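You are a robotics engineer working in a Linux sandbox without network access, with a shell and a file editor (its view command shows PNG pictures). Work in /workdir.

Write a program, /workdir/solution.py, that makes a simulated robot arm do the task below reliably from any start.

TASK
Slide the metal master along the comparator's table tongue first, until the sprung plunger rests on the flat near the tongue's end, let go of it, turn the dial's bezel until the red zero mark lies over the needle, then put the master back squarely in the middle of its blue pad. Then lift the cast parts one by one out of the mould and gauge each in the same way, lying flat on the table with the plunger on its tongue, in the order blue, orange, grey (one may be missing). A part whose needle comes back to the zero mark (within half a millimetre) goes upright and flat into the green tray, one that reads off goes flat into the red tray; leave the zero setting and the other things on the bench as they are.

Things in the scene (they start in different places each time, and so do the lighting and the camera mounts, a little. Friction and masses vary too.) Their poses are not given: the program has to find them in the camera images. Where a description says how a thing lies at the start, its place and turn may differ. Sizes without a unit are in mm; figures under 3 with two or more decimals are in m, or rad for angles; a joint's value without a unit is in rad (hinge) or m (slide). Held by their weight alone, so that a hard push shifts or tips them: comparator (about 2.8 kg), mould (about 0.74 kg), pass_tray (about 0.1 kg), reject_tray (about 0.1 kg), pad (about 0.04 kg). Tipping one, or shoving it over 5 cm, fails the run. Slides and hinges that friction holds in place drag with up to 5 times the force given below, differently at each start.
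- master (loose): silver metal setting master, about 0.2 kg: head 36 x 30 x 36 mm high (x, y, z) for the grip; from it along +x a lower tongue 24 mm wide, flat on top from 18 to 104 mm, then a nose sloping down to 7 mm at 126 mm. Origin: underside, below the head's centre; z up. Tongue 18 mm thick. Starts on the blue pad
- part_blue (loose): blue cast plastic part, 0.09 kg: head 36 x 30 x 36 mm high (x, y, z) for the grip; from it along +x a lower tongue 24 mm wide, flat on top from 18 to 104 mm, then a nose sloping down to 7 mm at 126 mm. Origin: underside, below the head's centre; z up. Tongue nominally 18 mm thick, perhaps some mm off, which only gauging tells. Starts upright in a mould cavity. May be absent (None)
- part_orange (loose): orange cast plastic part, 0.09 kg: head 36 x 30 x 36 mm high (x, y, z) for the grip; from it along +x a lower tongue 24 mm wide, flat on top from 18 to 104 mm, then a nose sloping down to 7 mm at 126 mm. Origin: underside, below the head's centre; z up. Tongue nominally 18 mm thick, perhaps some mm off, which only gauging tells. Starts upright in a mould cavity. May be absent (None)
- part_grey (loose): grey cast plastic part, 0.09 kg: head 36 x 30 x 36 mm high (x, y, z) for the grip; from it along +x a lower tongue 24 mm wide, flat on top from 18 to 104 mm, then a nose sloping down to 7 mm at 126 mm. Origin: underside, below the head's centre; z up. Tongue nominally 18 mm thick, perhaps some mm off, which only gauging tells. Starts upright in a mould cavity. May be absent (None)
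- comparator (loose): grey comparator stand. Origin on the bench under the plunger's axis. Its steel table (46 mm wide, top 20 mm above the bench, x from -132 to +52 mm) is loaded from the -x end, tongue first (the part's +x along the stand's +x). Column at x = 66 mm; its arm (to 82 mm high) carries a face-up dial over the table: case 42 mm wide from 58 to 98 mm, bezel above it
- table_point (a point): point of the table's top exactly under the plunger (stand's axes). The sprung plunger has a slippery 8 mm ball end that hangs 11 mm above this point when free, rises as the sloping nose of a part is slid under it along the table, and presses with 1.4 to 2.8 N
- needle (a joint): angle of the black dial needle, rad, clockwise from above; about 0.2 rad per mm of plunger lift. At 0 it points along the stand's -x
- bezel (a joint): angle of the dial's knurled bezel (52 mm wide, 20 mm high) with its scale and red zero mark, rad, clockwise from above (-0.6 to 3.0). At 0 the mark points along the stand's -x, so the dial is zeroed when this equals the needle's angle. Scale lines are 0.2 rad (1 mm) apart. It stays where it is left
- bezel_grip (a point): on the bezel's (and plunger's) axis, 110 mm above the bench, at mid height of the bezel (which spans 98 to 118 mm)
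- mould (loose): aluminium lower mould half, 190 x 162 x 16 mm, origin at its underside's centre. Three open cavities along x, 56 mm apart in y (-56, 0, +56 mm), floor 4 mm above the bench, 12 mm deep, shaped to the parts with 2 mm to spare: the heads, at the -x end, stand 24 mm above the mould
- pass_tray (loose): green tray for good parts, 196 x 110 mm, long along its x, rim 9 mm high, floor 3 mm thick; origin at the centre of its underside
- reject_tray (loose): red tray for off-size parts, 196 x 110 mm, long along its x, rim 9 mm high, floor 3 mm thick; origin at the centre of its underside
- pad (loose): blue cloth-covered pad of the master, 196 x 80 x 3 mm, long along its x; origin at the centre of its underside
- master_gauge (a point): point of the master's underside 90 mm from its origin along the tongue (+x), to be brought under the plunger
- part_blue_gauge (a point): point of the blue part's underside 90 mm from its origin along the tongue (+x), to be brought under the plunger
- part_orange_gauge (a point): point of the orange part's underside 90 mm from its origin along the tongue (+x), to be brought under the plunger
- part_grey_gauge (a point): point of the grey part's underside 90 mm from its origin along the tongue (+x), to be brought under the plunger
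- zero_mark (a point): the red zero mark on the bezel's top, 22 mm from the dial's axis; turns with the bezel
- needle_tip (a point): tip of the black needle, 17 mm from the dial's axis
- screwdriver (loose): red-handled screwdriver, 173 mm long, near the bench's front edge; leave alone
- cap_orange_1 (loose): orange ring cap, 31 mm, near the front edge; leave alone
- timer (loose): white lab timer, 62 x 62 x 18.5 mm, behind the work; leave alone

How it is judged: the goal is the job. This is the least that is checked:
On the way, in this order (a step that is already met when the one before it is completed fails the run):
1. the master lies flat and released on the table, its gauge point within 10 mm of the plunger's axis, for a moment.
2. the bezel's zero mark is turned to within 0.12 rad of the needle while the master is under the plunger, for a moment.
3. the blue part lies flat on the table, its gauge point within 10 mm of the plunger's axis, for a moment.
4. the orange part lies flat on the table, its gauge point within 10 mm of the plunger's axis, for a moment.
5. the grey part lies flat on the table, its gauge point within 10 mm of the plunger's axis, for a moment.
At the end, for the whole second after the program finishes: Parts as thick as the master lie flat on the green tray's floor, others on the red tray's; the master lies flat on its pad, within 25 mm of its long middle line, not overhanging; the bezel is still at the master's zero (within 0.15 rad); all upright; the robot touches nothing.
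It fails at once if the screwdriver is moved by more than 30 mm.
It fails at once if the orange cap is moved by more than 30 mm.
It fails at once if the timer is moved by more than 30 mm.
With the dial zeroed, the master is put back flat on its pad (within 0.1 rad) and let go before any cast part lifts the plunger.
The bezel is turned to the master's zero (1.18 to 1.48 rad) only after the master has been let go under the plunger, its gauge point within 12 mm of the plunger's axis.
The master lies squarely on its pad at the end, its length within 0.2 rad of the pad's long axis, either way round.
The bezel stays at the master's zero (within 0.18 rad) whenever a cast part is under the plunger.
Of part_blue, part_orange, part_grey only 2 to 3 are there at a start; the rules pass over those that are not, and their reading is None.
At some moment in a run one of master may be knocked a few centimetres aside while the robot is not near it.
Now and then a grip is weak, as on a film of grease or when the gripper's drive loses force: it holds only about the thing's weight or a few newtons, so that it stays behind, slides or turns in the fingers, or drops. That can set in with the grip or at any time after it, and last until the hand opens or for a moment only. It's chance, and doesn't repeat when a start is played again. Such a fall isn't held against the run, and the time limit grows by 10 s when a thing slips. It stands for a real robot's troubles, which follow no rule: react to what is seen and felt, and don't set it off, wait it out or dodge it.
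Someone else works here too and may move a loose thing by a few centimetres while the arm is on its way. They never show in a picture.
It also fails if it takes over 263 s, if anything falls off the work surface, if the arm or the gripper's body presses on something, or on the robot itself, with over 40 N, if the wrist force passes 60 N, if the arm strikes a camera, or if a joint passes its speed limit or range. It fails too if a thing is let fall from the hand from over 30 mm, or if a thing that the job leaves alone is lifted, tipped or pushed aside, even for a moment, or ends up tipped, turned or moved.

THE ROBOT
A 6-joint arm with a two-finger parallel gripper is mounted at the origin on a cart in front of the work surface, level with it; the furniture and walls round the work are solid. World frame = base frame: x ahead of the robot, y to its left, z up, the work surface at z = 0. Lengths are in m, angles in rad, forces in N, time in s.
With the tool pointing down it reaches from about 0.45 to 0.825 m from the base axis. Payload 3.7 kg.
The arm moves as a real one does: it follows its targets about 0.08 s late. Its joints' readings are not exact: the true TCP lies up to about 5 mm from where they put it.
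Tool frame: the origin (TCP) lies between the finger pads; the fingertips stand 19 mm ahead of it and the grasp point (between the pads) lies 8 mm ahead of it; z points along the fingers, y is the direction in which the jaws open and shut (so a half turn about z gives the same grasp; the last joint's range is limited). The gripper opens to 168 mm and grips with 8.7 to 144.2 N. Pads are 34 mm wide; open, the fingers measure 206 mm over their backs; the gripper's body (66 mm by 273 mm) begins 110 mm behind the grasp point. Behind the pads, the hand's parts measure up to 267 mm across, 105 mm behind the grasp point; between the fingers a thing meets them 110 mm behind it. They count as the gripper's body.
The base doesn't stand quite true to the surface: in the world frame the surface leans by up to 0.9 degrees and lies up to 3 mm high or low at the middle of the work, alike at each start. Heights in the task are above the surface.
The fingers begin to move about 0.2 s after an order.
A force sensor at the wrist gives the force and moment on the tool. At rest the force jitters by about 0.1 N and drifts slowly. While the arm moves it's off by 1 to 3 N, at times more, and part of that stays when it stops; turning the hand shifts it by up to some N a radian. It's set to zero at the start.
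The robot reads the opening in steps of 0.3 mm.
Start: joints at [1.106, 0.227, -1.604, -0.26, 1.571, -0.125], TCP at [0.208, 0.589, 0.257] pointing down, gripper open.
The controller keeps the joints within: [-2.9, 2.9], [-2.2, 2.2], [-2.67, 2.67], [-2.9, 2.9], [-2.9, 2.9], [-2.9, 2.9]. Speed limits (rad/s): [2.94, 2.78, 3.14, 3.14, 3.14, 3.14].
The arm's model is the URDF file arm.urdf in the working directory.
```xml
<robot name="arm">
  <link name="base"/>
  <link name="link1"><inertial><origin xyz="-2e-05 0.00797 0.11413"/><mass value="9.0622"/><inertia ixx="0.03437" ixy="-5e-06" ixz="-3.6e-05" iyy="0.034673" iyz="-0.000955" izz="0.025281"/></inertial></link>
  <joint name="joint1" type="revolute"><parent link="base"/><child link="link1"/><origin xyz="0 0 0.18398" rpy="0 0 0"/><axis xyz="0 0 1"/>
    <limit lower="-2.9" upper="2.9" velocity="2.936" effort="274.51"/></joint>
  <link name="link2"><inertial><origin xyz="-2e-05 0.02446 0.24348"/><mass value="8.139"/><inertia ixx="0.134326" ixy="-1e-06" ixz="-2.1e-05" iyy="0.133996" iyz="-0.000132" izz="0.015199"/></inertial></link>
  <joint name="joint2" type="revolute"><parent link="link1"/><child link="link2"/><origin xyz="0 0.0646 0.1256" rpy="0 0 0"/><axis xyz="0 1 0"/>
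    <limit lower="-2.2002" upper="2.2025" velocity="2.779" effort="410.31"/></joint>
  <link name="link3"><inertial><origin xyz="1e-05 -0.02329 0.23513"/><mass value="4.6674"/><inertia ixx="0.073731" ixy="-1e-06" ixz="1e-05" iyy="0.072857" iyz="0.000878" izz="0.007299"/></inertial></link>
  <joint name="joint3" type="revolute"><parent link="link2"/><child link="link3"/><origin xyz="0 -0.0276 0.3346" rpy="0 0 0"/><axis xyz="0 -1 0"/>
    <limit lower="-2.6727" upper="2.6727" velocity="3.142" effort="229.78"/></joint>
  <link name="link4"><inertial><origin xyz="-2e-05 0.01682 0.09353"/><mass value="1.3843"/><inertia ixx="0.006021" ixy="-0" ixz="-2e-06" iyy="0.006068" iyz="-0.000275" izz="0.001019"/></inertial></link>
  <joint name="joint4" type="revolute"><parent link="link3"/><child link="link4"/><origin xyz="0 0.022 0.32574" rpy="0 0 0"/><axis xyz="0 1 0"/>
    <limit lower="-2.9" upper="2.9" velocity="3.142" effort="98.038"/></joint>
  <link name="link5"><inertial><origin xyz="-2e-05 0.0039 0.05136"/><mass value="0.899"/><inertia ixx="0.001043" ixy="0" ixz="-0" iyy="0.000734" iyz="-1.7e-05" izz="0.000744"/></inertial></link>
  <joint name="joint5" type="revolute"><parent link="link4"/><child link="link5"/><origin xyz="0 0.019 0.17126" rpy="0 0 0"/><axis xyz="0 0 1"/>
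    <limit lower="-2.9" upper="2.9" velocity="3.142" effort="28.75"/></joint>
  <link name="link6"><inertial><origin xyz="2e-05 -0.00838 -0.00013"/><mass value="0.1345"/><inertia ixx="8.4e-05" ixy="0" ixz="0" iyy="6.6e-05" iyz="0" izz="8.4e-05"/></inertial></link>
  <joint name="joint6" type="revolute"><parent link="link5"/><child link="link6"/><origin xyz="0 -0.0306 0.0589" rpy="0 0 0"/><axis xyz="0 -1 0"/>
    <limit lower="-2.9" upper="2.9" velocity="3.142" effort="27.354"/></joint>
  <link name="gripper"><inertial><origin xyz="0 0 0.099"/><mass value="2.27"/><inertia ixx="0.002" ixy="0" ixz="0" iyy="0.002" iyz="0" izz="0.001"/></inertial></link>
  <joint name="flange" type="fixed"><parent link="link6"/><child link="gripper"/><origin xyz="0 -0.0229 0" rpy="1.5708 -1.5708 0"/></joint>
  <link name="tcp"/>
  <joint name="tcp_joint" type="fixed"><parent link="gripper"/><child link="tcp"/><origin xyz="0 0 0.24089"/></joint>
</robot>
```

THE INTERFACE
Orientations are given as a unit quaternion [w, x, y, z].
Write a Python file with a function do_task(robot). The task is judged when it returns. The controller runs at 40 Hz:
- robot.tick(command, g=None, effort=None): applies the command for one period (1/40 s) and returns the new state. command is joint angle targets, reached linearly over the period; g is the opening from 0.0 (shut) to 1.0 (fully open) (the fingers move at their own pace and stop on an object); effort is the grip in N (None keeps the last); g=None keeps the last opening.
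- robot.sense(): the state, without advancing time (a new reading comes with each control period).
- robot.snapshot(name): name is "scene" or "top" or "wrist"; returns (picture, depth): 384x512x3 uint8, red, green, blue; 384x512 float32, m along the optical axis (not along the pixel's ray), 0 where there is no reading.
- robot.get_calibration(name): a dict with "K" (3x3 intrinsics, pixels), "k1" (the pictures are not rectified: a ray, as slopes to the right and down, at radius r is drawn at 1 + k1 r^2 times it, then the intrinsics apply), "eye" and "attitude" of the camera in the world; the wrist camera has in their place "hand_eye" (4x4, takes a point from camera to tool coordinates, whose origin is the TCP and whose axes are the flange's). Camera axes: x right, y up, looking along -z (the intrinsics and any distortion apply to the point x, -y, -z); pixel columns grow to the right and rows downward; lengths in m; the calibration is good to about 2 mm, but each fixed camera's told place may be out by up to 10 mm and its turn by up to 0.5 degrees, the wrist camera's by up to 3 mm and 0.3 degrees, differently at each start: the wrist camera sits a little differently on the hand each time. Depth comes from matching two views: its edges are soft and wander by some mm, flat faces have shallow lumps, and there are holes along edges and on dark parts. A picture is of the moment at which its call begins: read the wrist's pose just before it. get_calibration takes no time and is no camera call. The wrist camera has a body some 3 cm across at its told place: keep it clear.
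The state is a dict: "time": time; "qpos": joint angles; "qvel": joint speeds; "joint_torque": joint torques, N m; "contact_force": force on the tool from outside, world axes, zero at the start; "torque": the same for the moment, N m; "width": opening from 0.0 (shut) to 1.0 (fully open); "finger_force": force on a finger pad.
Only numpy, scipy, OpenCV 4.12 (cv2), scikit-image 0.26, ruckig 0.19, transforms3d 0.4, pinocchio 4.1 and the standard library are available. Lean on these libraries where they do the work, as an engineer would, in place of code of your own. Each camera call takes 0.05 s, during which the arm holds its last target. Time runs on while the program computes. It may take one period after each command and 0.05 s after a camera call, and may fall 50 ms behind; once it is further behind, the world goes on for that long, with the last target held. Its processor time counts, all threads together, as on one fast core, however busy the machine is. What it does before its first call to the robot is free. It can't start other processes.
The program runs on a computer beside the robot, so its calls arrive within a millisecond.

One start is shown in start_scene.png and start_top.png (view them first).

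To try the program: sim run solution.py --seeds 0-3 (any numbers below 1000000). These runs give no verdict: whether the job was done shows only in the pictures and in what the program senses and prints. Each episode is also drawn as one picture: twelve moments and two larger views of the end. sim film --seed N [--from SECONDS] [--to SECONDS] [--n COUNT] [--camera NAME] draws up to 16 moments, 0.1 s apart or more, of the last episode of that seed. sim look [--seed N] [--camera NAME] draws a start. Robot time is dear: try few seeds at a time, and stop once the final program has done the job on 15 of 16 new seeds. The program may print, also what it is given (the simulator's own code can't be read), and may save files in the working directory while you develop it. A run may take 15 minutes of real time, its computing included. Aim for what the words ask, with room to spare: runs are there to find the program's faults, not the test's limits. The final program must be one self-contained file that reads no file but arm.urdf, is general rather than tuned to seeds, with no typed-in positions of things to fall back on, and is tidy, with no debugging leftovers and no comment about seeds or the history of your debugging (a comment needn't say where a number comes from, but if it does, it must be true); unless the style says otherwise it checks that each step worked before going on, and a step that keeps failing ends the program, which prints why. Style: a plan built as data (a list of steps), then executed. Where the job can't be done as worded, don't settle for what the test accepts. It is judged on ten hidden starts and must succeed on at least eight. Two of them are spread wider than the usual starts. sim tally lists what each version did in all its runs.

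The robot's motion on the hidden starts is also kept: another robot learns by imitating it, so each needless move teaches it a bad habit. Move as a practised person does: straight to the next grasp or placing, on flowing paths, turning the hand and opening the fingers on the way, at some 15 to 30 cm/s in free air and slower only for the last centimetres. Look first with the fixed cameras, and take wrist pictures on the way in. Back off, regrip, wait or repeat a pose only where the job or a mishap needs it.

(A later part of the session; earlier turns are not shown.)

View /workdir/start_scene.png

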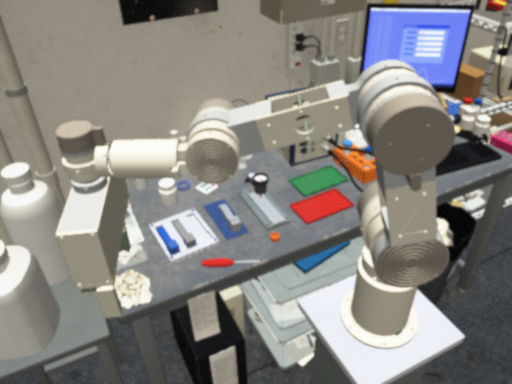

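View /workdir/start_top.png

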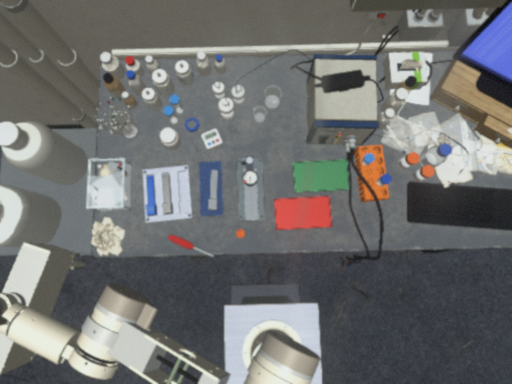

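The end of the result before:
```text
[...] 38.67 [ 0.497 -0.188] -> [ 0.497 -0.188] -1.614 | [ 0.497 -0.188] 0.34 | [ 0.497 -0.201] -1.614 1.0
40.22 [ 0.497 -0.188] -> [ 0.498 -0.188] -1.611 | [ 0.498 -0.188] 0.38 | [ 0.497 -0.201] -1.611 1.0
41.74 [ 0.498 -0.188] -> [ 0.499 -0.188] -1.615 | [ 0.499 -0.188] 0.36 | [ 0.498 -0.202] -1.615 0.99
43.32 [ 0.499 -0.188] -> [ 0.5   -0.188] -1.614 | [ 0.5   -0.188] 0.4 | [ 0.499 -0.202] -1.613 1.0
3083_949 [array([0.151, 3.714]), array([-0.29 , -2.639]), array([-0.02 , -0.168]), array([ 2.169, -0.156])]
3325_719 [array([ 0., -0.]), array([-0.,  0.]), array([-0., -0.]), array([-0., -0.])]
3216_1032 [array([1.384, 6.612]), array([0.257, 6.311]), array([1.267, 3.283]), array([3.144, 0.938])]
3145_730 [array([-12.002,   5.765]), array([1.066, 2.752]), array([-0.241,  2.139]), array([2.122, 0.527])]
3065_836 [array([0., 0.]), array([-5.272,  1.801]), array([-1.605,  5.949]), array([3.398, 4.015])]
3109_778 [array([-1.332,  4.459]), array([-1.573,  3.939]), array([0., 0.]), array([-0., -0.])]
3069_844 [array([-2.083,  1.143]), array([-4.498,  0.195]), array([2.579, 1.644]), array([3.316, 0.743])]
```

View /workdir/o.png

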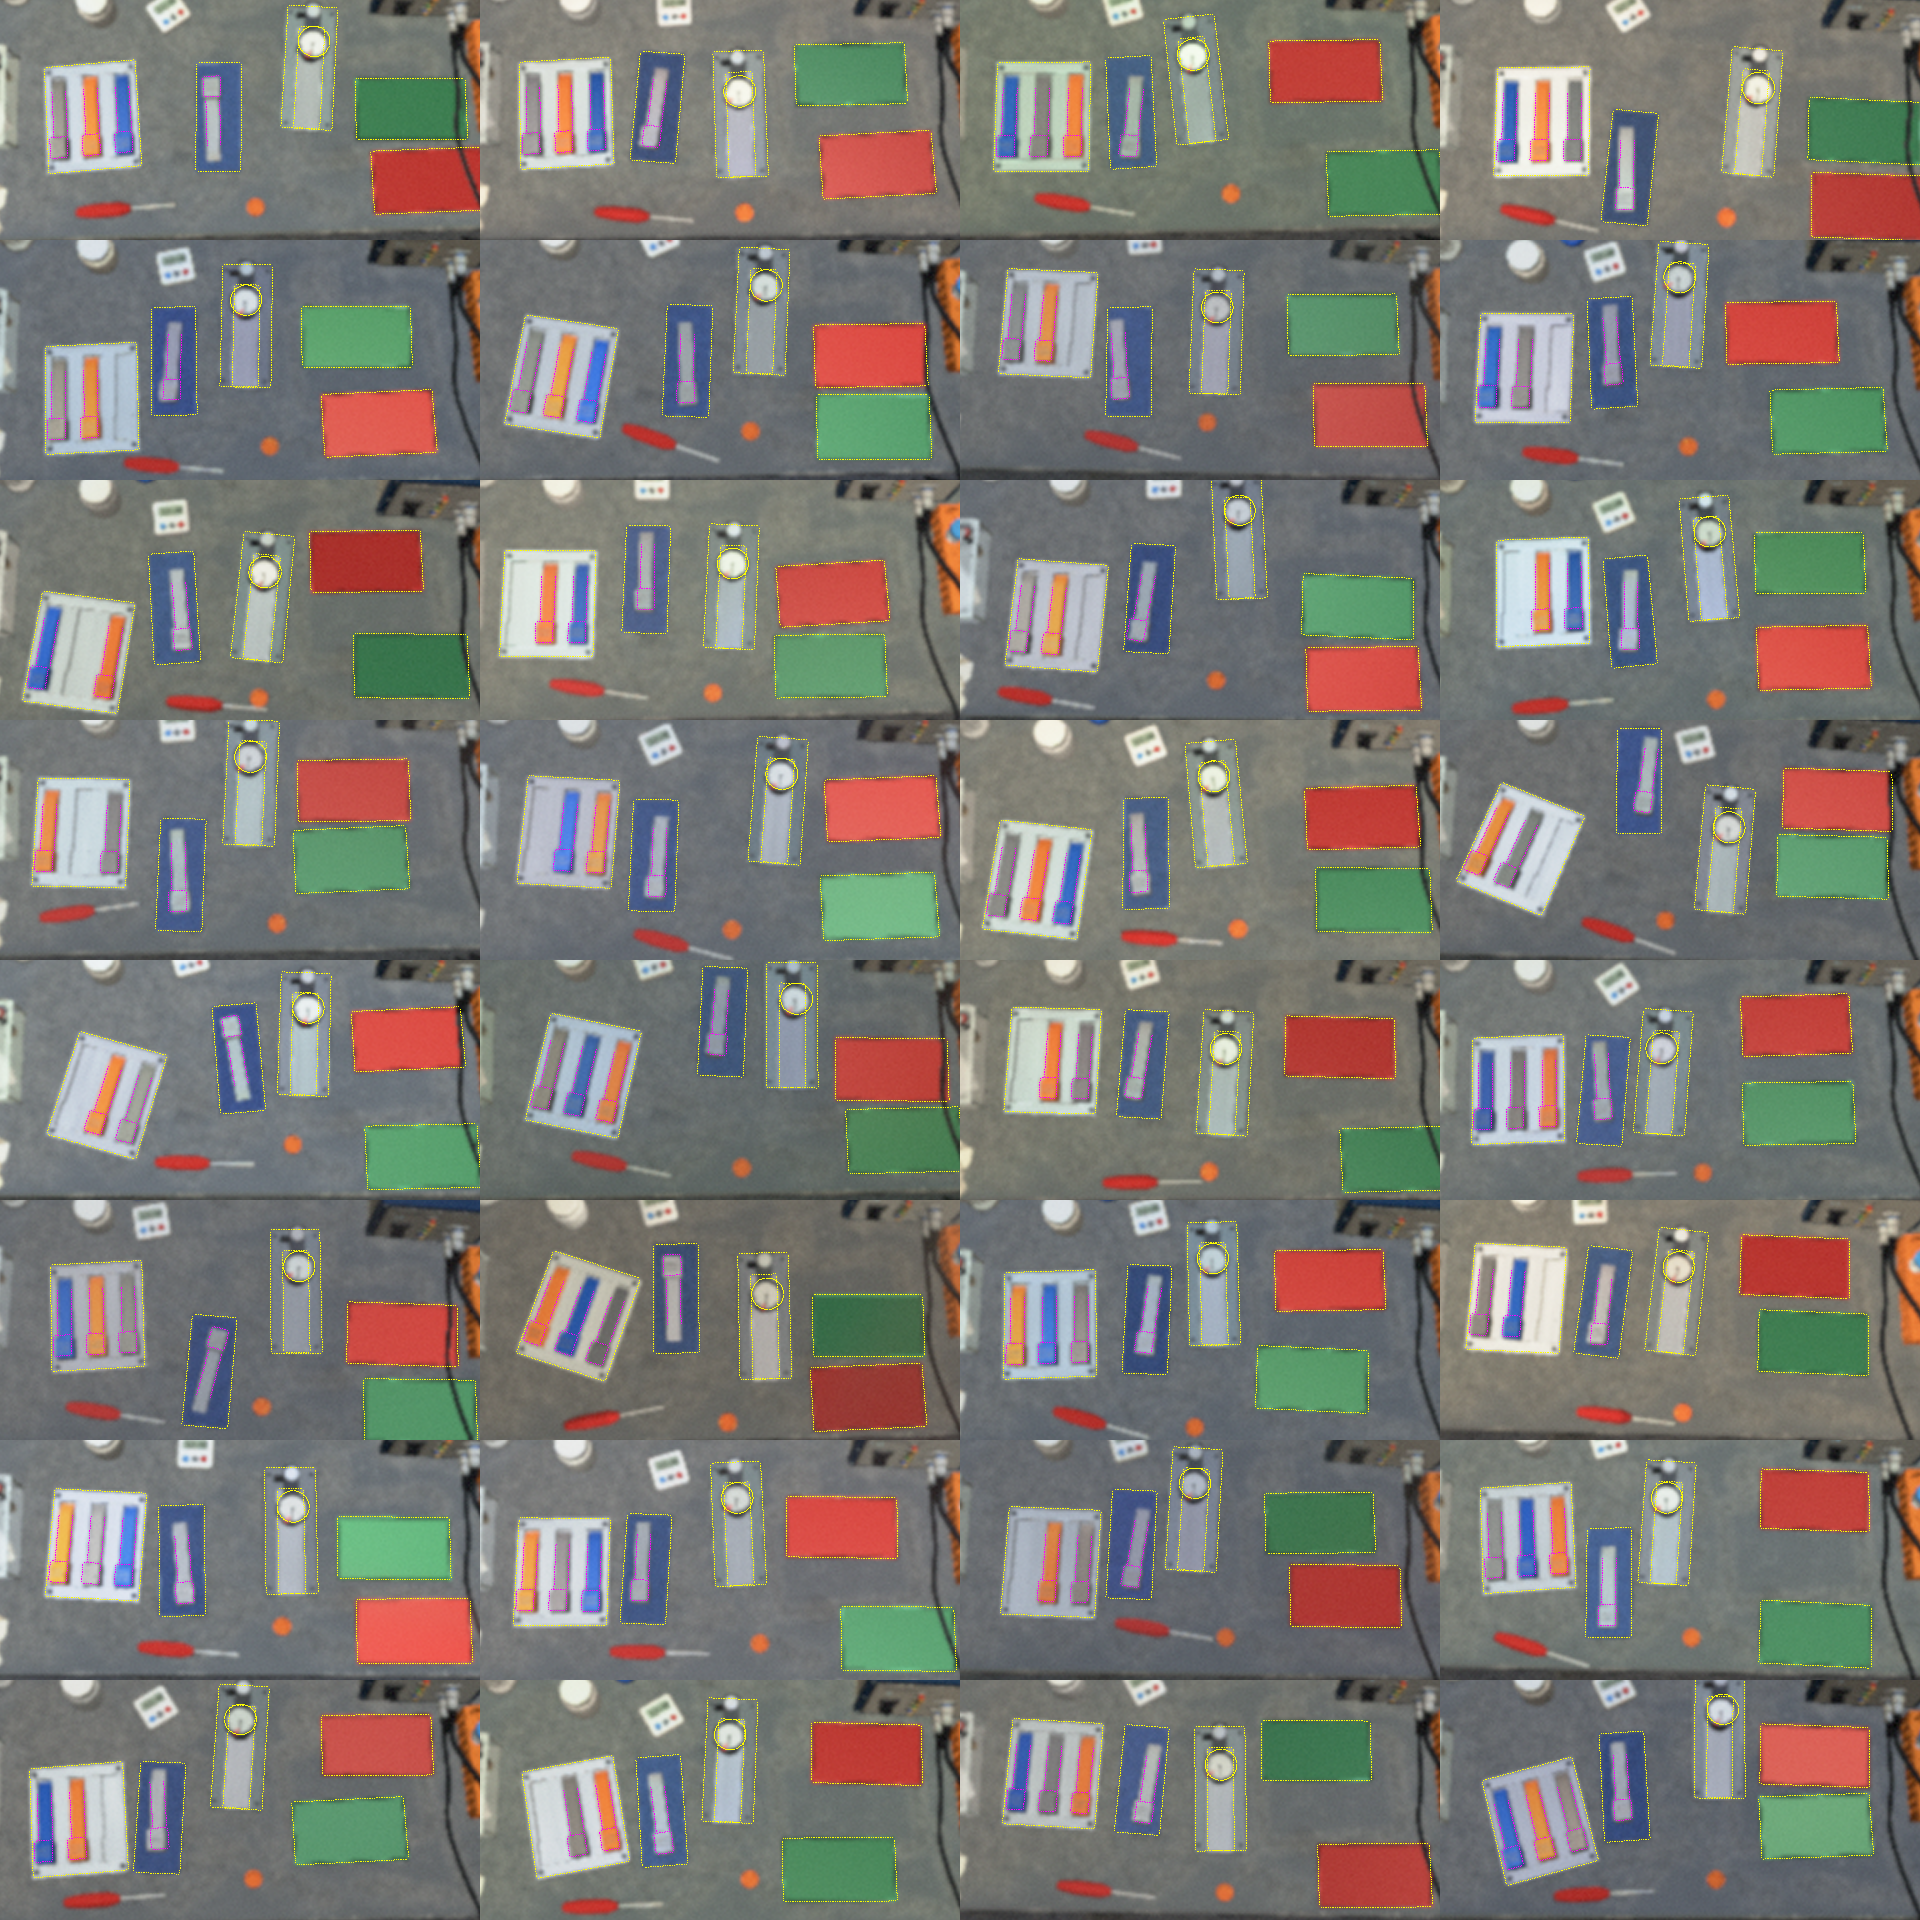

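```bash
cd /workdir && cat > dev/t8.py <<'E'
from ld import *
import re,copy,collections
rng=np.random.default_rng(1);R=collections.Counter()
for k in [re.match(r'data/r_(\d+_\d+).pkl',f).group(1) for f in sorted(glob.glob('data/r_*.pkl')) if '_p' not in f]:
    d=load(k);L=Lens(d['cal']['wrist']);P=d['pics'][2:]
    dd=dict(state=d['pics'][0][1],wrist=d['pics'][0][2],top=d['pics'][1][2],wrist_cal=d['cal']['wrist'],top_cal=d['cal']['top'])
    j=Job(Fake(dd));j.survey(None);sc=j.scene;sc.holders={}
    for (n,s,p,poses),nx in list(zip(P,P[1:]))[1:]:
        if n!='wrist':continue
        h=hand_pose(s['qpos']);v=View(*p,L,h@FLIP@d['hand_eye']).find_bench(np.eye(4),.012)
        for name in poses:
            new=nx[3][name]
            if np.allclose(poses[name],new) or norm((inv(h)@new)[1,3])>.06:continue
            sc.poses=dict(nx[3])
            if not sc.track(v,name):continue
            new=sc.poses[name]
            for _ in range(4):
                a=rng.uniform(0,7);r=rng.uniform(.004,.04);sc.poses=dict(nx[3]);sc.poses[name]=new@frame(r*np.cos(a),r*np.sin(a),0,rng.uniform(-.12,.12)*r/.04);sc.shades={}
                ok=sc.track(v,name) or name in PARTS and sc.search(v,name);e=inv(new)@sc.poses[name]
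                res='miss' if not ok else 'good' if norm(e[:2,3])<.003 and abs(yaw_of(e))<.03 else 'WRONG'
                R[name if name not in PARTS else 'part',res]+=1
                if res=='WRONG' and ('tray' not in name and name!='pad' or abs(e[1,3])>.003):print(k,'%.2f'%s['time'],name,e[:2,3]*1e3,round(yaw_of(e),3),(inv(h)@new)[:3,3])
print(sorted(R.items()))
E
python -W ignore dev/t8.py
```

```text
[(('comparator', 'good'), 200), (('green tray', 'WRONG'), 4), (('green tray', 'good'), 30), (('green tray', 'miss'), 2), (('mould', 'good'), 32), (('pad', 'WRONG'), 7), (('pad', 'good'), 53), (('part', 'good'), 280), (('part', 'miss'), 16), (('red tray', 'good'), 20)]
```

```bash
cd /workdir && sim run solution.py --seeds 114-117
```

```text
seed 114: ran (40.36 s, 0.21 s of it while the program computed)
  peaks (forces smoothed over 0.04 s; joint_speed as a share of its limit): {'wrist_N': 10.62, 'joint_speed': 0.66}
  printed:
    dial zeroed at 1.33 rad, needle at 1.32 rad
    orange reads +3.89 mm: red tray
    grey reads -0.10 mm: green tray
    done
seed 115: ran (56.76 s, 0.23 s of it while the program computed)
  peaks (forces smoothed over 0.04 s; joint_speed as a share of its limit): {'wrist_N': 8.5, 'joint_speed': 0.64}; upsets: ['master knocked at 16.8 s']
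  printed:
    dial zeroed at 1.33 rad, needle at 1.33 rad
    blue reads -0.10 mm: green tray
    orange reads +3.90 mm: red tray
    grey reads -0.10 mm: green tray
    the master has been knocked aside
    done
seed 116: ran (48.18 s, 0.15 s of it while the program computed)
  peaks (forces smoothed over 0.04 s; joint_speed as a share of its limit): {'wrist_N': 33.8, 'joint_speed': 0.73}
  printed:
    dial zeroed at 1.32 rad, needle at 1.33 rad
    blue reads -0.07 mm: green tray
    stow blue: the grip gave way
    stow blue: the hand met something with 31 N
    orange reads +3.94 mm: red tray
    grey reads -0.07 mm: green tray
    done
seed 117: ran (54.53 s, 0.12 s of it while the program computed)
  peaks (forces smoothed over 0.04 s; joint_speed as a share of its limit): {'wrist_N': 6.77, 'joint_speed': 0.76}; upsets: ['comparator was moved 29 mm at 2.2 s', 'master knocked at 36.0 s']
  printed:
    dial zeroed at 1.32 rad, needle at 1.33 rad
    blue reads -0.11 mm: green tray
    orange reads +3.87 mm: red tray
    grey reads -0.11 mm: green tray
    the master has been knocked aside
    done
seed 114 drawn, picture: /workdir/pics/film_83_114.png
seed 115 drawn, picture: /workdir/pics/film_83_115.png
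seed 116 drawn, picture: /workdir/pics/film_83_116.png
seed 117 drawn, picture: /workdir/pics/film_83_117.png
4 run
```

```bash
cd /workdir && sim film --seed 116 --from 22.5 --to 27 --n 16 --camera wrist; sim tally | tail -1
```

View /workdir/pics/part_6_116.png

```text
picture: /workdir/pics/part_6_116.png
version 21, solution.py as it stands: 4 runs, on seeds 114-117; peak wrist force 34 N, highest fall 0 mm, largest shift of a thing to be left alone 0 mm
```

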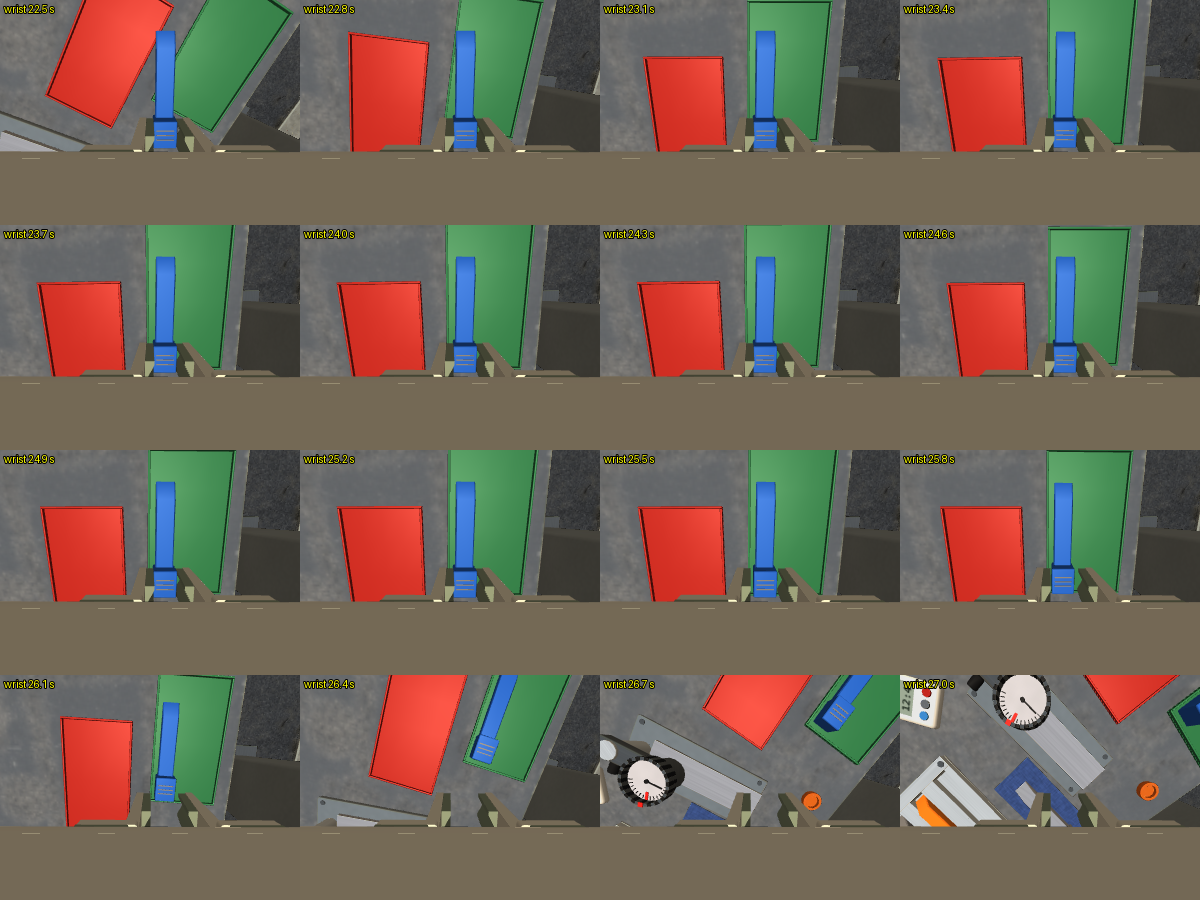

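```bash
cd /workdir && cat > dev/e.py <<'E'
from ed import Ed
with Ed() as rep:
    rep('''            arm.ease(PLACING_FORCE)            # the part then slides in the fingers if it meets something
''','')
    rep('''        self.effort, self.least_squeeze = effort, min(self.least_squeeze, 0.7 * effort)
''','''        """Hold lightly, so that a part about to be let go slides or pivots rather than jams."""
        self.effort, self.least_squeeze, self.gripping = effort, 0.0, False
''')
    rep("arm.ease(LOOSE_FORCE)              # lets a drooping part pivot flat again","arm.ease(LOOSE_FORCE)")
    rep('''        arm.run(leaving=0.05)
''','''        arm.run(leaving=0.33)
        arm.ease(PLACING_FORCE)
        arm.run(leaving=0.05)
''')
    rep('''        stop = Move((self.command(self.clock + DT) - here) / DT * 0.12, FREE)
''','''        shift = (self.command(self.clock + DT) - here) / DT * 0.12
        shift[2] = max(shift[2], min(self.goal[2] - here[2], 0))
        stop = Move(shift, FREE)
''')
    rep('''    def brake(self):
''','''    def brake(self):
        """Come to rest in a quarter of a second, no lower than the hand was going."""
''')
E
python dev/e.py; sed -n '268,320p;880,$p' solution.py
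```

```text
    def sample(self, pose, points):
        """Height in the pose's frame (nan if unknown) and colour seen towards each of its points."""
        to_camera = inv(self.pose) @ pose
        local = apply(to_camera, points)
        pixels = self.lens.project(local).reshape(points.shape[0], -1, 2)
        depth = cv2.remap(self.depth, pixels, None, cv2.INTER_LINEAR, borderValue=np.nan)
        colour = cv2.remap(self.picture, pixels, None, cv2.INTER_LINEAR)
        eye = inv(to_camera)[2, 3]
        height = eye + (points[..., 2] - eye) * depth.reshape(points.shape[:-1]) / -local[..., 2]
        return height, colour.reshape(points.shape) / self.tint

    def face_mask(self, pose, face, xy):
        """+1 where the face shows at the points xy, -1 where it does not, 0 where that is hidden."""
        depth = (face.depth or 0) + max(self.grain - 1.2 * MM, 0) * 0.7
        height, colour = self.sample(pose, np.dstack([xy, np.full(xy.shape[:-1], face.top - depth / 2)]))
        if face.colour:
            return np.where(has_colour(colour, face.colour), 1, np.where(height < face.top + 5 * MM, -1, 0))
        return np.where(np.abs(height - face.top) <= depth, 1, np.where(height < face.top, -1, 0))


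def has_colour(colours, name):
    red, green, blue = np.moveaxis(colours, -1, 0)
    return {"red": (red > 1.4 * green) & (green < 1.3 * blue),
            "orange": (red > 0.9 * green) & (green > 1.3 * blue),
            "green": (green > 1.2 * red) & (green > 1.12 * blue),
            "blue": (blue > 1.45 * red) & (blue > 1.15 * green)}[name]


def grid(half, step):
    """Square grid of (x, y) about the origin, x along the rows' index."""
    ticks = np.arange(-round(half / step), round(half / step) + 1) * step
    return np.dstack(np.meshgrid(ticks, ticks, indexing="ij"))


def match_faces(view, faces, guess, reach, turn, centre=(0, 0)):
    """Best placing of the faces' outlines within a shift and a turn of the guess, to a few mm."""
    step, centre = max(3 * MM, 1.6 * view.grain), np.array(centre)
    radius = max(norm(face.edge[:, :2] - centre, axis=1).max() for face in faces)
    half = int(radius / step) + 3
    xy = grid((half + round(reach / step)) * step, step) + centre
    shifts = xy[half:-half, half:-half] - centre
    masks = [sliding_window_view(np.int8(view.face_mask(guess, face, xy)), shifts.shape[:2]) for face in faces]
    best = -np.inf, guess
    for yaw in np.linspace(-turn, turn, 1 + 2 * int(np.ceil(turn * radius / (2 * step)))):
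        rotation = frame(yaw=-yaw)[:2, :2]
        total = -0.2 * (norm(shifts, axis=2) + abs(yaw) * radius) / step      # ties go to the guess
        for face, mask in zip(faces, masks):
            spots, normals = (face.edge[:, :2] - centre) @ rotation / step, face.edge[:, 2:] @ rotation
            inside, outside = (mask[tuple(np.rint(spots + side * normals).astype(int).T + half)] for side in (-1, 1))
            total += ((inside - outside == 2).view(np.int8) - ((inside < 0) | (outside > 0))).sum(axis=0)
        _, score, _, (column, row) = cv2.minMaxLoc(total)
        if score > best[0]:
            best = score, guess @ frame(*shifts[row, column] + centre, 0, yaw) @ frame(*-centre)
        if (low + (top - low) * climb.progress(times) > need - HEADROOM / 2).all():
            break
    return climb


# ------------------------------------------------------------------------------------- the job

class Grip(namedtuple("Grip", "turn tips lean opening", defaults=(0.0, None))):
    """The hand's turn from the tongue's direction, the fingertips' height on the head, the hand's
    lean towards its camera (to reach near the base, or to spare a tall thing) and the opening before."""

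    @property
    def hand(self):
        return frame(z=self.tips + FINGERTIP + 17 * MM * abs(self.lean), yaw=self.turn, pitch=self.lean)

    @property
    def span(self):
        return 30 * MM if abs(np.cos(self.turn)) > 0.5 else 36 * MM


class Job:
    def __init__(self, robot):
        self.robot, self.arm = robot, Arm(robot)
        self.top_lens, self.wrist_lens = Lens(robot.get_calibration("top")), Lens(robot.get_calibration("wrist"))
        self.hand_eye = robot.get_calibration("wrist")["hand_eye"]
        self.scene = None
        self.held = self.grip = self.in_hand = self.picked_at = None
        self.lost = set()                  # things to look for before going on
        self.dial = None                   # latest reading: (needle, mark)
        self.homes = {"master": "pad"}

    # Looking

    def look(self):
        """Take a wrist picture, and check in it that a held part has not slipped."""
        scene, hand = self.scene, hand_pose(np.array(self.robot.sense()["qpos"]))
        view = View(*self.robot.snapshot("wrist"), self.wrist_lens, hand @ FLIP @ self.hand_eye)
        view.find_bench(scene.bench, (8 if scene.registered else 15) * MM)
        if scene.registered:
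            scene.bench = view.bench
        else:
            scene.register(view)
        if self.held:
            self.check_hold(view, hand)
        return view

    def check_hold(self, view, hand):
        pose, _, agreement = locate_part(view, hand @ self.in_hand)
        shifted = self.grip.hand @ inv(hand) @ pose
        if agreement < 0.55 or abs(shifted[2, 0]) > 0.04 or not close_to(shifted, np.eye(4), 6 * MM, 0.13):
            raise Mishap(f"the {self.held} part slipped in the fingers")
        self.in_hand = inv(hand) @ pose

    def find(self, view, name):
        return self.scene.track(view, name) or name in PARTS and self.scene.search(view, name)

    def see(self, view, name):
        if not self.find(view, name):
            self.lost.add(name)
            raise Mishap(f"{name} is not where it should be")

    def look_for(self, name):
        """Look for a thing from here, then from above the places round where it was last seen."""
        x, y, _ = apply(self.scene.poses[name], (MIDDLE_X * (name in PARTS), 0, 0))
        views = [(0.08, 0), (0.08, 0.1), (0.08, -0.1), (0.18, 0), (-0.03, 0)]
        while not self.find(self.look(), name):
            if not views:
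                raise Mishap(f"{name} is nowhere to be seen lying upright")
            back, aside = views.pop(0)
            viewpoint = frame(yaw=np.arctan2(y, x)) @ frame(np.clip(np.hypot(x, y) - back, 0.38, 0.72), aside, 0.16)
            self.travel(lambda: viewpoint, opening=None if self.held else 0.1)
            self.arm.run(leaving=0.1)
        self.lost.discard(name)

    # Moving

    def route(self, target, opening):
        arm, scene = self.arm, self.scene
        layers = [(scene.solids(self.held), 12 * MM), (scene.clutter, 16 * MM)]
        if self.held != "master":
            layers.append((scene.solid("master"), 40 * MM))      # it may have been knocked aside
        below = HeightMap(*layers)
        hand = undersides(np.vstack([hand_boxes(opening), hand_boxes(arm.width)[:2]]))
        loads = [(hand, HeightMap((scene.dial(), 12 * MM), over=below))]
        if not self.held:
            return plan_route(arm.goal, to_vector(target), loads, 18 * MM)
        loads.append((apply(self.in_hand, undersides(PART_BOXES)), below))
        return plan_route(arm.goal, to_vector(target), loads, 8 * MM, scene.poses["comparator"][:2, 3])

    def can_go(self, hand):
        return reachable(hand) and clearance(hand, hand_boxes(self.arm.opening), self.scene.clutter) > LOW_MARGIN

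    def travel(self, target, watch=None, opening=None):
        """Head for target(), correcting for what the wrist camera shows of `watch` on the way.

        Returns just before arriving, so that the next move flows on from this one.
        """
        arm, aim = self.arm, target()
        lifting = self.held and close_to(arm.aim, self.picked_at, 3 * MM, 0.05)
        across, *_ = moves = self.route(aim, opening or arm.width)
        arm.feel()
        for move in moves:
            arm.add(move)
        if lifting:
            while arm.pose[2, 3] < self.picked_at[2, 3] + 10 * MM and arm.clock < across.start + 0.4:
                arm.tick()
            self.look()
        arm.wait(across.start - arm.clock)
        arm.opening = opening or arm.opening
        if watch and across.duration > 1.3 and (watch not in self.scene.sighted or watch == "comparator"):
            arm.wait(across.end - min(1.2, across.duration * 0.55) - arm.clock)
            if self.scene.track(self.look(), watch) and self.can_go(target()):
                correction = Move(wrap(to_vector(target()) - to_vector(aim)), FREE)
                correction.duration = max(correction.duration, across.end - arm.clock)
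                arm.add(correction)
        arm.run(leaving=0.28 if watch in PARTS else 0.36)      # a finger hides a head until nearly over it

    def arrive(self, target, watch, opening=None):
        """Travel until a last picture confirms that the hand is over target()."""
        for _ in range(4):
            self.travel(target, watch, opening)
            view = self.look()
            if not self.scene.track(view, watch):
                self.arm.run()
                view = self.look()
                self.see(view, watch)
            if not reachable(target()):
                raise Mishap(f"{watch} is out of reach with this grip")
            if norm(target()[:2, 3] - self.arm.goal[:2]) < 12 * MM:
                return view
        raise Mishap(f"{watch} does not keep still")

    def descend(self, pose, snug=False):
        """Line up over a pose and come down to it; into a snug place only once the hand is steady."""
        arm = self.arm
        height = arm.goal[2] - pose[2, 3]
        arm.glide(frame(z=height) @ pose, FREE)
        if snug:
            arm.glide(pose, WARY, delay=arm.time_left)
        else:
            arm.glide(pose, FINE if height < 60 * MM else BRISK, delay=max(arm.time_left - 0.35, 0))
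        if self.held:
            arm.feel(give=(0, 0, 1))
        else:
            arm.feel(TOUCH_FORCE)

    # Handling

    def fit_grip(self, grip, pose, obstacles):
        """The grip with the opening that leaves most room on both sides of the fingers, and that room."""
        rooms = {grip.span + extra * MM: obstacles.room(pose @ grip.hand, grip.span + extra * MM)
                 for extra in (12, 9, 7, 5, 22)}
        opening = max(rooms, key=lambda width: min(rooms[width], 3.5 * MM))
        return grip._replace(opening=opening), rooms[opening]

    def choose(self, name, places, via=()):
        """The grip, and the pose among `places`, that take a part there with room and the least fuss.

        The first four places are preferred. The arm must also reach the poses `via` with the part.
        """
        scene = self.scene
        pose = self.arm.aim @ self.in_hand if self.held else scene.as_gripped(name)
        over_tongue = scene.thickness[name] + 4 * MM
        grips = [self.grip] if self.held else (
            [Grip(0.0, tips * MM, lean) for tips in (16, 22) for lean in (0.0, 0.08, 0.18, 0.4)]
            + [Grip(turn, over_tongue, lean) for turn in (np.pi / 2, -np.pi / 2) for lean in (0.0, -0.15)]
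            + [Grip(np.pi, 16 * MM)])

        def fuss(option):
            grip, (rank, place) = option
            start, end = to_vector(pose @ grip.hand), to_vector(place @ grip.hand)
            turning = np.abs(np.diff([self.arm.goal[3], start[3], end[3], 0])).sum()
            regrip = not self.is_round(pose, grip)
            way = 10 * norm(end[:2] - start[:2])
            return rank >= 4, turning + way + regrip + 4 * abs(grip.turn) + 10 * abs(grip.lean) + 20 * grip.tips

        here, there = Obstacles(scene), Obstacles(scene, without=name)
        best = -np.inf, None, None
        for grip, (_, place) in sorted(product(grips, enumerate(places)), key=fuss):
            if all(reachable(stop @ grip.hand) for stop in (pose, place, *via)):
                room = there.room_to_lay(place, grip)
                if room > best[0] and not self.held:
                    grip, room_here = self.fit_grip(grip, pose, here)
                    room = min(room, room_here)
                if room > best[0]:
                    best = room, grip, place
                if room >= AMPLE_ROOM:
                    break
        if best[0] < LEAST_ROOM:
            if self.held:
                self.put_down()
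            raise Mishap(f"the hand has no room or reach to move the {name} part")
        return best[1:]

    def is_round(self, pose, grip):
        """Whether the open fingers are already in place to grip a part."""
        return close_to(self.arm.pose, pose @ grip.hand, 4 * MM, 0.06) and self.arm.width > grip.span

    def pick(self, name, grip):
        arm, scene = self.arm, self.scene
        if self.held:
            return

        def grasp():
            return scene.as_gripped(name) @ grip.hand

        if not self.is_round(scene.as_gripped(name), grip):
            self.arrive(lambda: frame(z=HEAD_TOP + 18 * MM - grip.tips) @ grasp(), name, grip.opening)
            if not reachable(grasp()) or Obstacles(scene).room(grasp(), grip.opening) < 0.5 * MM:
                raise Mishap(f"the fingers cannot get round the {name} part this way")
            self.descend(grasp())
            arm.run(leaving=0.15)
        self.lost.add(name)                # until the fingers have found it
        arm.close(grip.span, GRIP_FORCE)
        self.lost.discard(name)
        scene.holders.pop(name, None)
        self.held, self.grip, self.picked_at, self.in_hand = name, grip, arm.aim, inv(grip.hand)

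    def holding(self, pose):
        """Where the hand must be for the held part to have a pose."""
        return pose @ inv(self.in_hand)

    def let_go(self):
        self.scene.poses[self.held] = self.arm.pose @ self.in_hand
        self.held = None
        self.arm.release(settle=True)

    def on_table(self, gauge_x=0.0, lift=0.0):
        """A part's pose in line with the comparator's table, its gauge point at gauge_x."""
        return self.scene.poses["comparator"] @ frame(gauge_x - GAUGE_X, 0, TABLE_TOP + lift)

    def short_of_plunger(self, gap, lift=0.0):
        return self.on_table(GAUGE_X - NOSE_X - gap, lift)

    def entry_gap(self):
        """How far short of the plunger the held part's nose can be: clear of the dial, reach allowing."""
        gaps = np.arange(32 * MM, LEAST_GAP, -2 * MM)
        return next((gap for gap in gaps if reachable(self.holding(self.short_of_plunger(gap)))), LEAST_GAP)

    def along_table(self, pose):
        """Whether a part is down on the table, in line with it and safely clear of its end."""
        off = inv(self.on_table()) @ pose
        return -60 * MM < off[0, 3] < 30 * MM and close_to(frame(off[0, 3]), off, 5 * MM, 0.1)

    def under_dial(self, pose):
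        x, y, _ = apply(inv(pose), self.scene.poses["comparator"][:3, 3])
        return 0 < x < NOSE_X + LEAST_GAP - 2 * MM and abs(y) < 38 * MM

    def draw_out(self):
        """Slide the held part back along its length if any of it is under the dial."""
        arm, pose = self.arm, self.arm.aim @ self.in_hand
        if self.under_dial(pose):
            gap = self.entry_gap()
            back = apply(inv(pose), self.short_of_plunger(gap)[:3, 3])[0]
            arm.feel(give=(0, 0, 1))
            arm.glide(self.holding(pose @ frame(back, 0, 0.5 * MM)), SLIDE)
            arm.run(leaving=0.7 if gap > 24 * MM else 0.4)

    # Recovering

    def recover(self):
        """After a mishap: stop, and put down a part that has slipped. A weak grip is renewed if the
        part can be let go on the spot; otherwise it will do, as long as the part stays in place."""
        arm = self.arm
        arm.brake()
        if self.held and (arm.firm or not self.grounded()):
            with suppress(Mishap):
                self.look()
                if not arm.firm:
                    arm.least_squeeze = 0.0
                arm.gripping = True
                return
        if self.held:
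            self.put_down()
        elif arm.opening == 0:
            arm.release()

    def over_pick(self):
        return norm(self.arm.goal[:2] - self.picked_at[:2, 3]) < 10 * MM

    def grounded(self):
        return self.over_pick() or self.along_table(self.arm.aim @ self.in_hand)

    def put_down(self):
        """Set the held part down where it was picked or on the nearest clear ground, and let go."""
        arm, scene, name = self.arm, self.scene, self.held
        arm.gripping = False
        rested, near = scene.poses[name], self.over_pick()
        if arm.width > 10 * MM and not self.along_table(arm.aim @ self.in_hand):
            target = self.picked_at if near else self.clear_ground()
            with suppress(Mishap):
                arm.glide(frame(z=max(arm.goal[2] - target[2, 3], 0)) @ target, BRISK)
                arm.run(leaving=0.1)
            with suppress(Mishap):
                arm.ease(LOOSE_FORCE)
                arm.feel(TOUCH_FORCE)
                arm.glide(frame(z=min(target[2, 3] - arm.goal[2], 0)) @ arm.aim, WARY)
                while arm.time_left > 0 and arm.width > 10 * MM:
                    arm.tick()
            arm.brake()
        self.let_go()
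        if near:
            scene.poses[name] = rested
        self.lost.add(name)

    def flat_places(self, obstacles):
        """Poses in which the held part would lie flat, nearest first: facing as now, or along a fixture."""
        scene = self.scene
        local = inv(scene.bench) @ self.arm.aim @ self.in_hand
        heights = HeightMap((apply(inv(scene.bench), np.vstack([obstacles.things, scene.clutter])), 6 * MM))
        shifts = grid(0.2, 6 * MM).reshape(-1, 2)
        places = []
        for turn in [0] + [wrap(2 * (yaw_of(scene.poses[name]) - yaw_of(local))) / 2 for name in FACES]:
            turned = frame(*local[:2, 3], 0, yaw_of(local) + turn)
            x, y = (apply(turned, slab(-18, 126, 15, 0, 10))[:, :2] + shifts[:, None]).T
            under = heights.at(x, y)
            flat = (np.ptp(under, axis=0) < 4.5 * MM) & (under.max(axis=0) < 22 * MM)
            flat &= x.min(axis=0) > scene.front_edge + 15 * MM
            places += [(norm(shift) + 0.06 * abs(turn), (*shift, z), turned)
                       for shift, z in zip(shifts[flat], np.median(under[:, flat], axis=0))]
        for _, shift, turned in sorted(places, key=lambda place: place[0]):
            yield scene.bench @ frame(*shift) @ turned

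    def clear_ground(self):
        """The nearest pose of the hand, reached by going across and then down, that lays the held
        part flat and free."""
        arm, dial, obstacles = self.arm, self.scene.dial(), Obstacles(self.scene, without=self.held)
        opening = self.grip.span + 12 * MM
        least = min(obstacles.room(arm.aim, opening), AMPLE_ROOM) - 0.5 * MM

        def passable(hand):
            return clearance(hand @ self.in_hand, PART_BOXES, dial) > 0 and obstacles.room(hand, opening) > least

        for hand in map(self.holding, self.flat_places(obstacles)):
            if reachable(hand) and obstacles.room(hand, opening) > AMPLE_ROOM:
                across = (to_vector(hand) - arm.goal) * (1, 1, 0, 1, 1, 1)
                if all(passable(frame(*arm.goal + across * done)) for done in np.linspace(1, 0, 12, False)):
                    return hand
        raise Mishap(f"there is nowhere to put the {self.held} part down")

    # Steps

    def survey(self, _):
        wrist = View(*self.robot.snapshot("wrist"), self.wrist_lens, self.hand_eye)
        self.hand_eye = measure_camera_shift(wrist, self.arm.width) @ self.hand_eye
        calibration = self.robot.get_calibration("top")
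        pose = pin.SE3(quat2mat(calibration["attitude"]), np.array(calibration["eye"])).homogeneous
        view = View(*self.robot.snapshot("top"), self.top_lens, pose).find_bench(np.eye(4), 25 * MM)
        view.pose, view.bench = inv(view.bench) @ pose, np.eye(4)
        self.scene = Scene(view)

    def gauge(self, name):
        """Slide a part under the plunger, let go of it and read the dial."""
        arm, scene = self.arm, self.scene
        self.pick(name, self.choose(name, [self.on_table()], via=[self.short_of_plunger(LEAST_GAP)])[0])
        if not self.along_table(arm.aim @ self.in_hand):
            self.draw_out()
            self.arrive(lambda: self.holding(self.short_of_plunger(self.entry_gap(), HEADROOM + 2 * MM)), "comparator")
            gap = self.entry_gap()
            self.descend(self.holding(self.short_of_plunger(gap, 0.5 * MM)))
            arm.run(leaving=0.45 if gap > 24 * MM else 0.25)
        arm.feel(give=(0, 0, 1))
        arm.glide(self.holding(self.on_table(lift=0.5 * MM)), SLIDE)
        arm.run(leaving=0.1)
        self.let_go()

        view = self.look()
        scene.track(view, "comparator")
        self.see(view, name)
        if not close_to(scene.poses[name] @ frame(GAUGE_X), self.on_table(GAUGE_X), 6 * MM, 0.12):
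            raise Mishap(f"the {name} part is not lying under the plunger")
        for tray in {"green tray", "red tray"} - scene.sighted:
            scene.track(view, tray, reach=12 * MM)
        self.dial = read_dial(view, scene.poses["comparator"])
        if name != "master":
            needle, mark = self.dial or self.read_from_above()
            self.homes[name] = "green tray" if abs(needle - mark) <= TOLERANCE else "red tray"
            print(f"{name} reads {(needle - mark) / RAD_PER_MM:+.2f} mm: {self.homes[name]}")

    def over_bezel(self, yaw, tips):
        return self.scene.poses["comparator"] @ frame(0, 0, BEZEL_TOP + tips + FINGERTIP, yaw)

    def read_from_above(self, yaw=0.0):
        return self.read(self.arrive(lambda: self.over_bezel(yaw, 16 * MM), "comparator", BEZEL_OPENING))

    def read(self, view):
        """Read the dial in a picture or, failing that, in another once the hand is at rest."""
        self.dial = read_dial(view, self.scene.poses["comparator"])
        if not self.dial:
            self.arm.run()
            self.dial = read_dial(self.look(), self.scene.poses["comparator"])
        if not self.dial:
            raise Mishap("the dial cannot be read")
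        return self.dial

    def zero(self, _):
        """Turn the bezel until the zero mark lies over the needle."""
        arm, scene, obstacles = self.arm, self.scene, Obstacles(self.scene)
        turn = self.dial[0] - self.dial[1] if self.dial else 0.8

        def room(end):
            sweep = [self.over_bezel(end + turn * left, -BEZEL_DEPTH) for left in (0, 0.5, 1)]
            return min(5 * MM, *(obstacles.room(hand, BEZEL_OPENING) for hand in sweep))

        yaw = turn + max((0, -0.3, 0.3, -0.6, 0.6), key=room)
        needle, mark = self.read_from_above(yaw)
        if abs(needle) < 3 * RAD_PER_MM:
            print("the master is not lifting the plunger")
            return [Step(Job.gauge, "master"), Step(Job.zero, "dial")]
        if abs(needle - mark) > TOLERANCE / 2:
            self.descend(self.over_bezel(yaw, -BEZEL_DEPTH))
            arm.run(leaving=0.25)
            arm.close(BEZEL_WIDTH, BEZEL_FORCE)
            for _ in range(2):
                arm.add(Move(np.array([0, 0, 0, mark - needle, 0, 0]), BRISK))
                arm.run()
                arm.wait(0.1)
                view = self.look()
                scene.track(view, "comparator")
                needle, mark = self.read(view)
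                if not TOLERANCE / 2.5 < abs(needle - mark) < 2 * TOLERANCE:
                    break
            arm.release()
        if abs(needle - mark) > TOLERANCE / 2:
            raise Mishap("the bezel did not turn with the fingers")
        print(f"dial zeroed at {mark:.2f} rad, needle at {needle:.2f} rad")

    def places(self, name):
        """Poses in which a part may be laid, relative to its pad or tray."""
        home = self.homes[name]
        if home == "pad":
            return [frame(yaw=yaw) @ frame(-MIDDLE_X, 0, FLOOR) for yaw in (0, np.pi)]
        lanes = np.array([33, -33, 0, 7, -7]) * MM
        return [frame(yaw=yaw) @ frame(-68 * MM, lane, FLOOR) for lane in lanes for yaw in (0, np.pi)]

    def at_home(self, name):
        scene = self.scene
        if name != "master":
            return scene.lies_in(name, self.homes[name], FLOOR, 97 * MM, 54 * MM)
        askew = np.sin(yaw_of(inv(scene.poses["pad"]) @ scene.poses[name]))
        return scene.lies_in(name, "pad", FLOOR, 87 * MM, 27 * MM) and abs(askew) < 0.1

    def stow(self, name):
        """Lay a part on its pad or in its tray."""
        arm, scene, home = self.arm, self.scene, self.homes[name]
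        via = [self.short_of_plunger(LEAST_GAP)] if self.under_dial(scene.poses[name]) else []
        grip, place = self.choose(name, [scene.poses[home] @ place for place in self.places(name)], via)
        place = inv(scene.poses[home]) @ place
        self.pick(name, grip)
        self.draw_out()
        self.arrive(lambda: self.holding(scene.poses[home] @ place @ frame(z=22 * MM)), home)
        place, there = scene.poses[home] @ place, Obstacles(scene, without=name)
        if there.room_to_lay(place, grip) < LEAST_ROOM - MM:
            raise Mishap(f"there is no room where the {name} part was to go")
        self.descend(self.holding(place @ frame(z=0.5 * MM)), snug=there.gap(place) < 7 * MM)
        arm.run(leaving=0.33)
        arm.ease(PLACING_FORCE)
        arm.run(leaving=0.05)
        self.let_go()
        scene.holders[name] = home
        self.see(self.look(), name)
        if not self.at_home(name):
            raise Mishap(f"the {name} part is not lying flat in its place")

    def withdraw(self, _):
        """Lift the fingers clear of the last part."""
        self.arm.glide(frame(z=45 * MM) @ self.arm.aim, FREE)
        self.arm.run()

    def review(self, name):
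        """Check from overhead that the master is still in place; if not, return steps to mend that."""
        scene = self.scene
        view = View(*self.robot.snapshot("top"), self.top_lens, scene.eye).find_bench(scene.bench, 12 * MM)
        scene.track(view, "pad")
        scene.survey_master(view)
        if not self.at_home(name):
            print(f"the {name} has been knocked aside")
            scene.sighted.discard(name)
            return [Step(Job.stow, name), Step(Job.withdraw, "hand")]


Step = namedtuple("Step", "action thing")


def make_plan(cast_parts):
    plan = [Step(Job.gauge, "master"), Step(Job.zero, "dial"), Step(Job.stow, "master")]
    for name in cast_parts:
        plan += [Step(Job.gauge, name), Step(Job.stow, name)]
    return plan + [Step(Job.withdraw, "hand"), Step(Job.review, "master")]


def execute(job, plan):
    """Carry out the steps in order; False as soon as one keeps failing.

    A step may return further steps, which are done next.
    """
    plan, tries, upset = list(plan), Counter(), False
    while plan:
        step = plan[0]
        label = f"{step.action.__name__} {step.thing}"
        if tries[step] == TRIES:
            print(f"stopping: {label} failed {TRIES} times")
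            return False
        tries[step] += 1
        try:
            if upset:
                job.recover()
            for name in sorted(job.lost):
                job.look_for(name)
            plan[:1], upset = step.action(job, step.thing) or [], False
        except Mishap as mishap:
            print(f"{label}: {mishap}")
            upset = True
    return True


def do_task(robot):
    job = Job(robot)
    if execute(job, [Step(Job.survey, "bench")]):
        if execute(job, make_plan([name for name in CAST_PARTS if name in job.scene.poses])):
            print("done")
```

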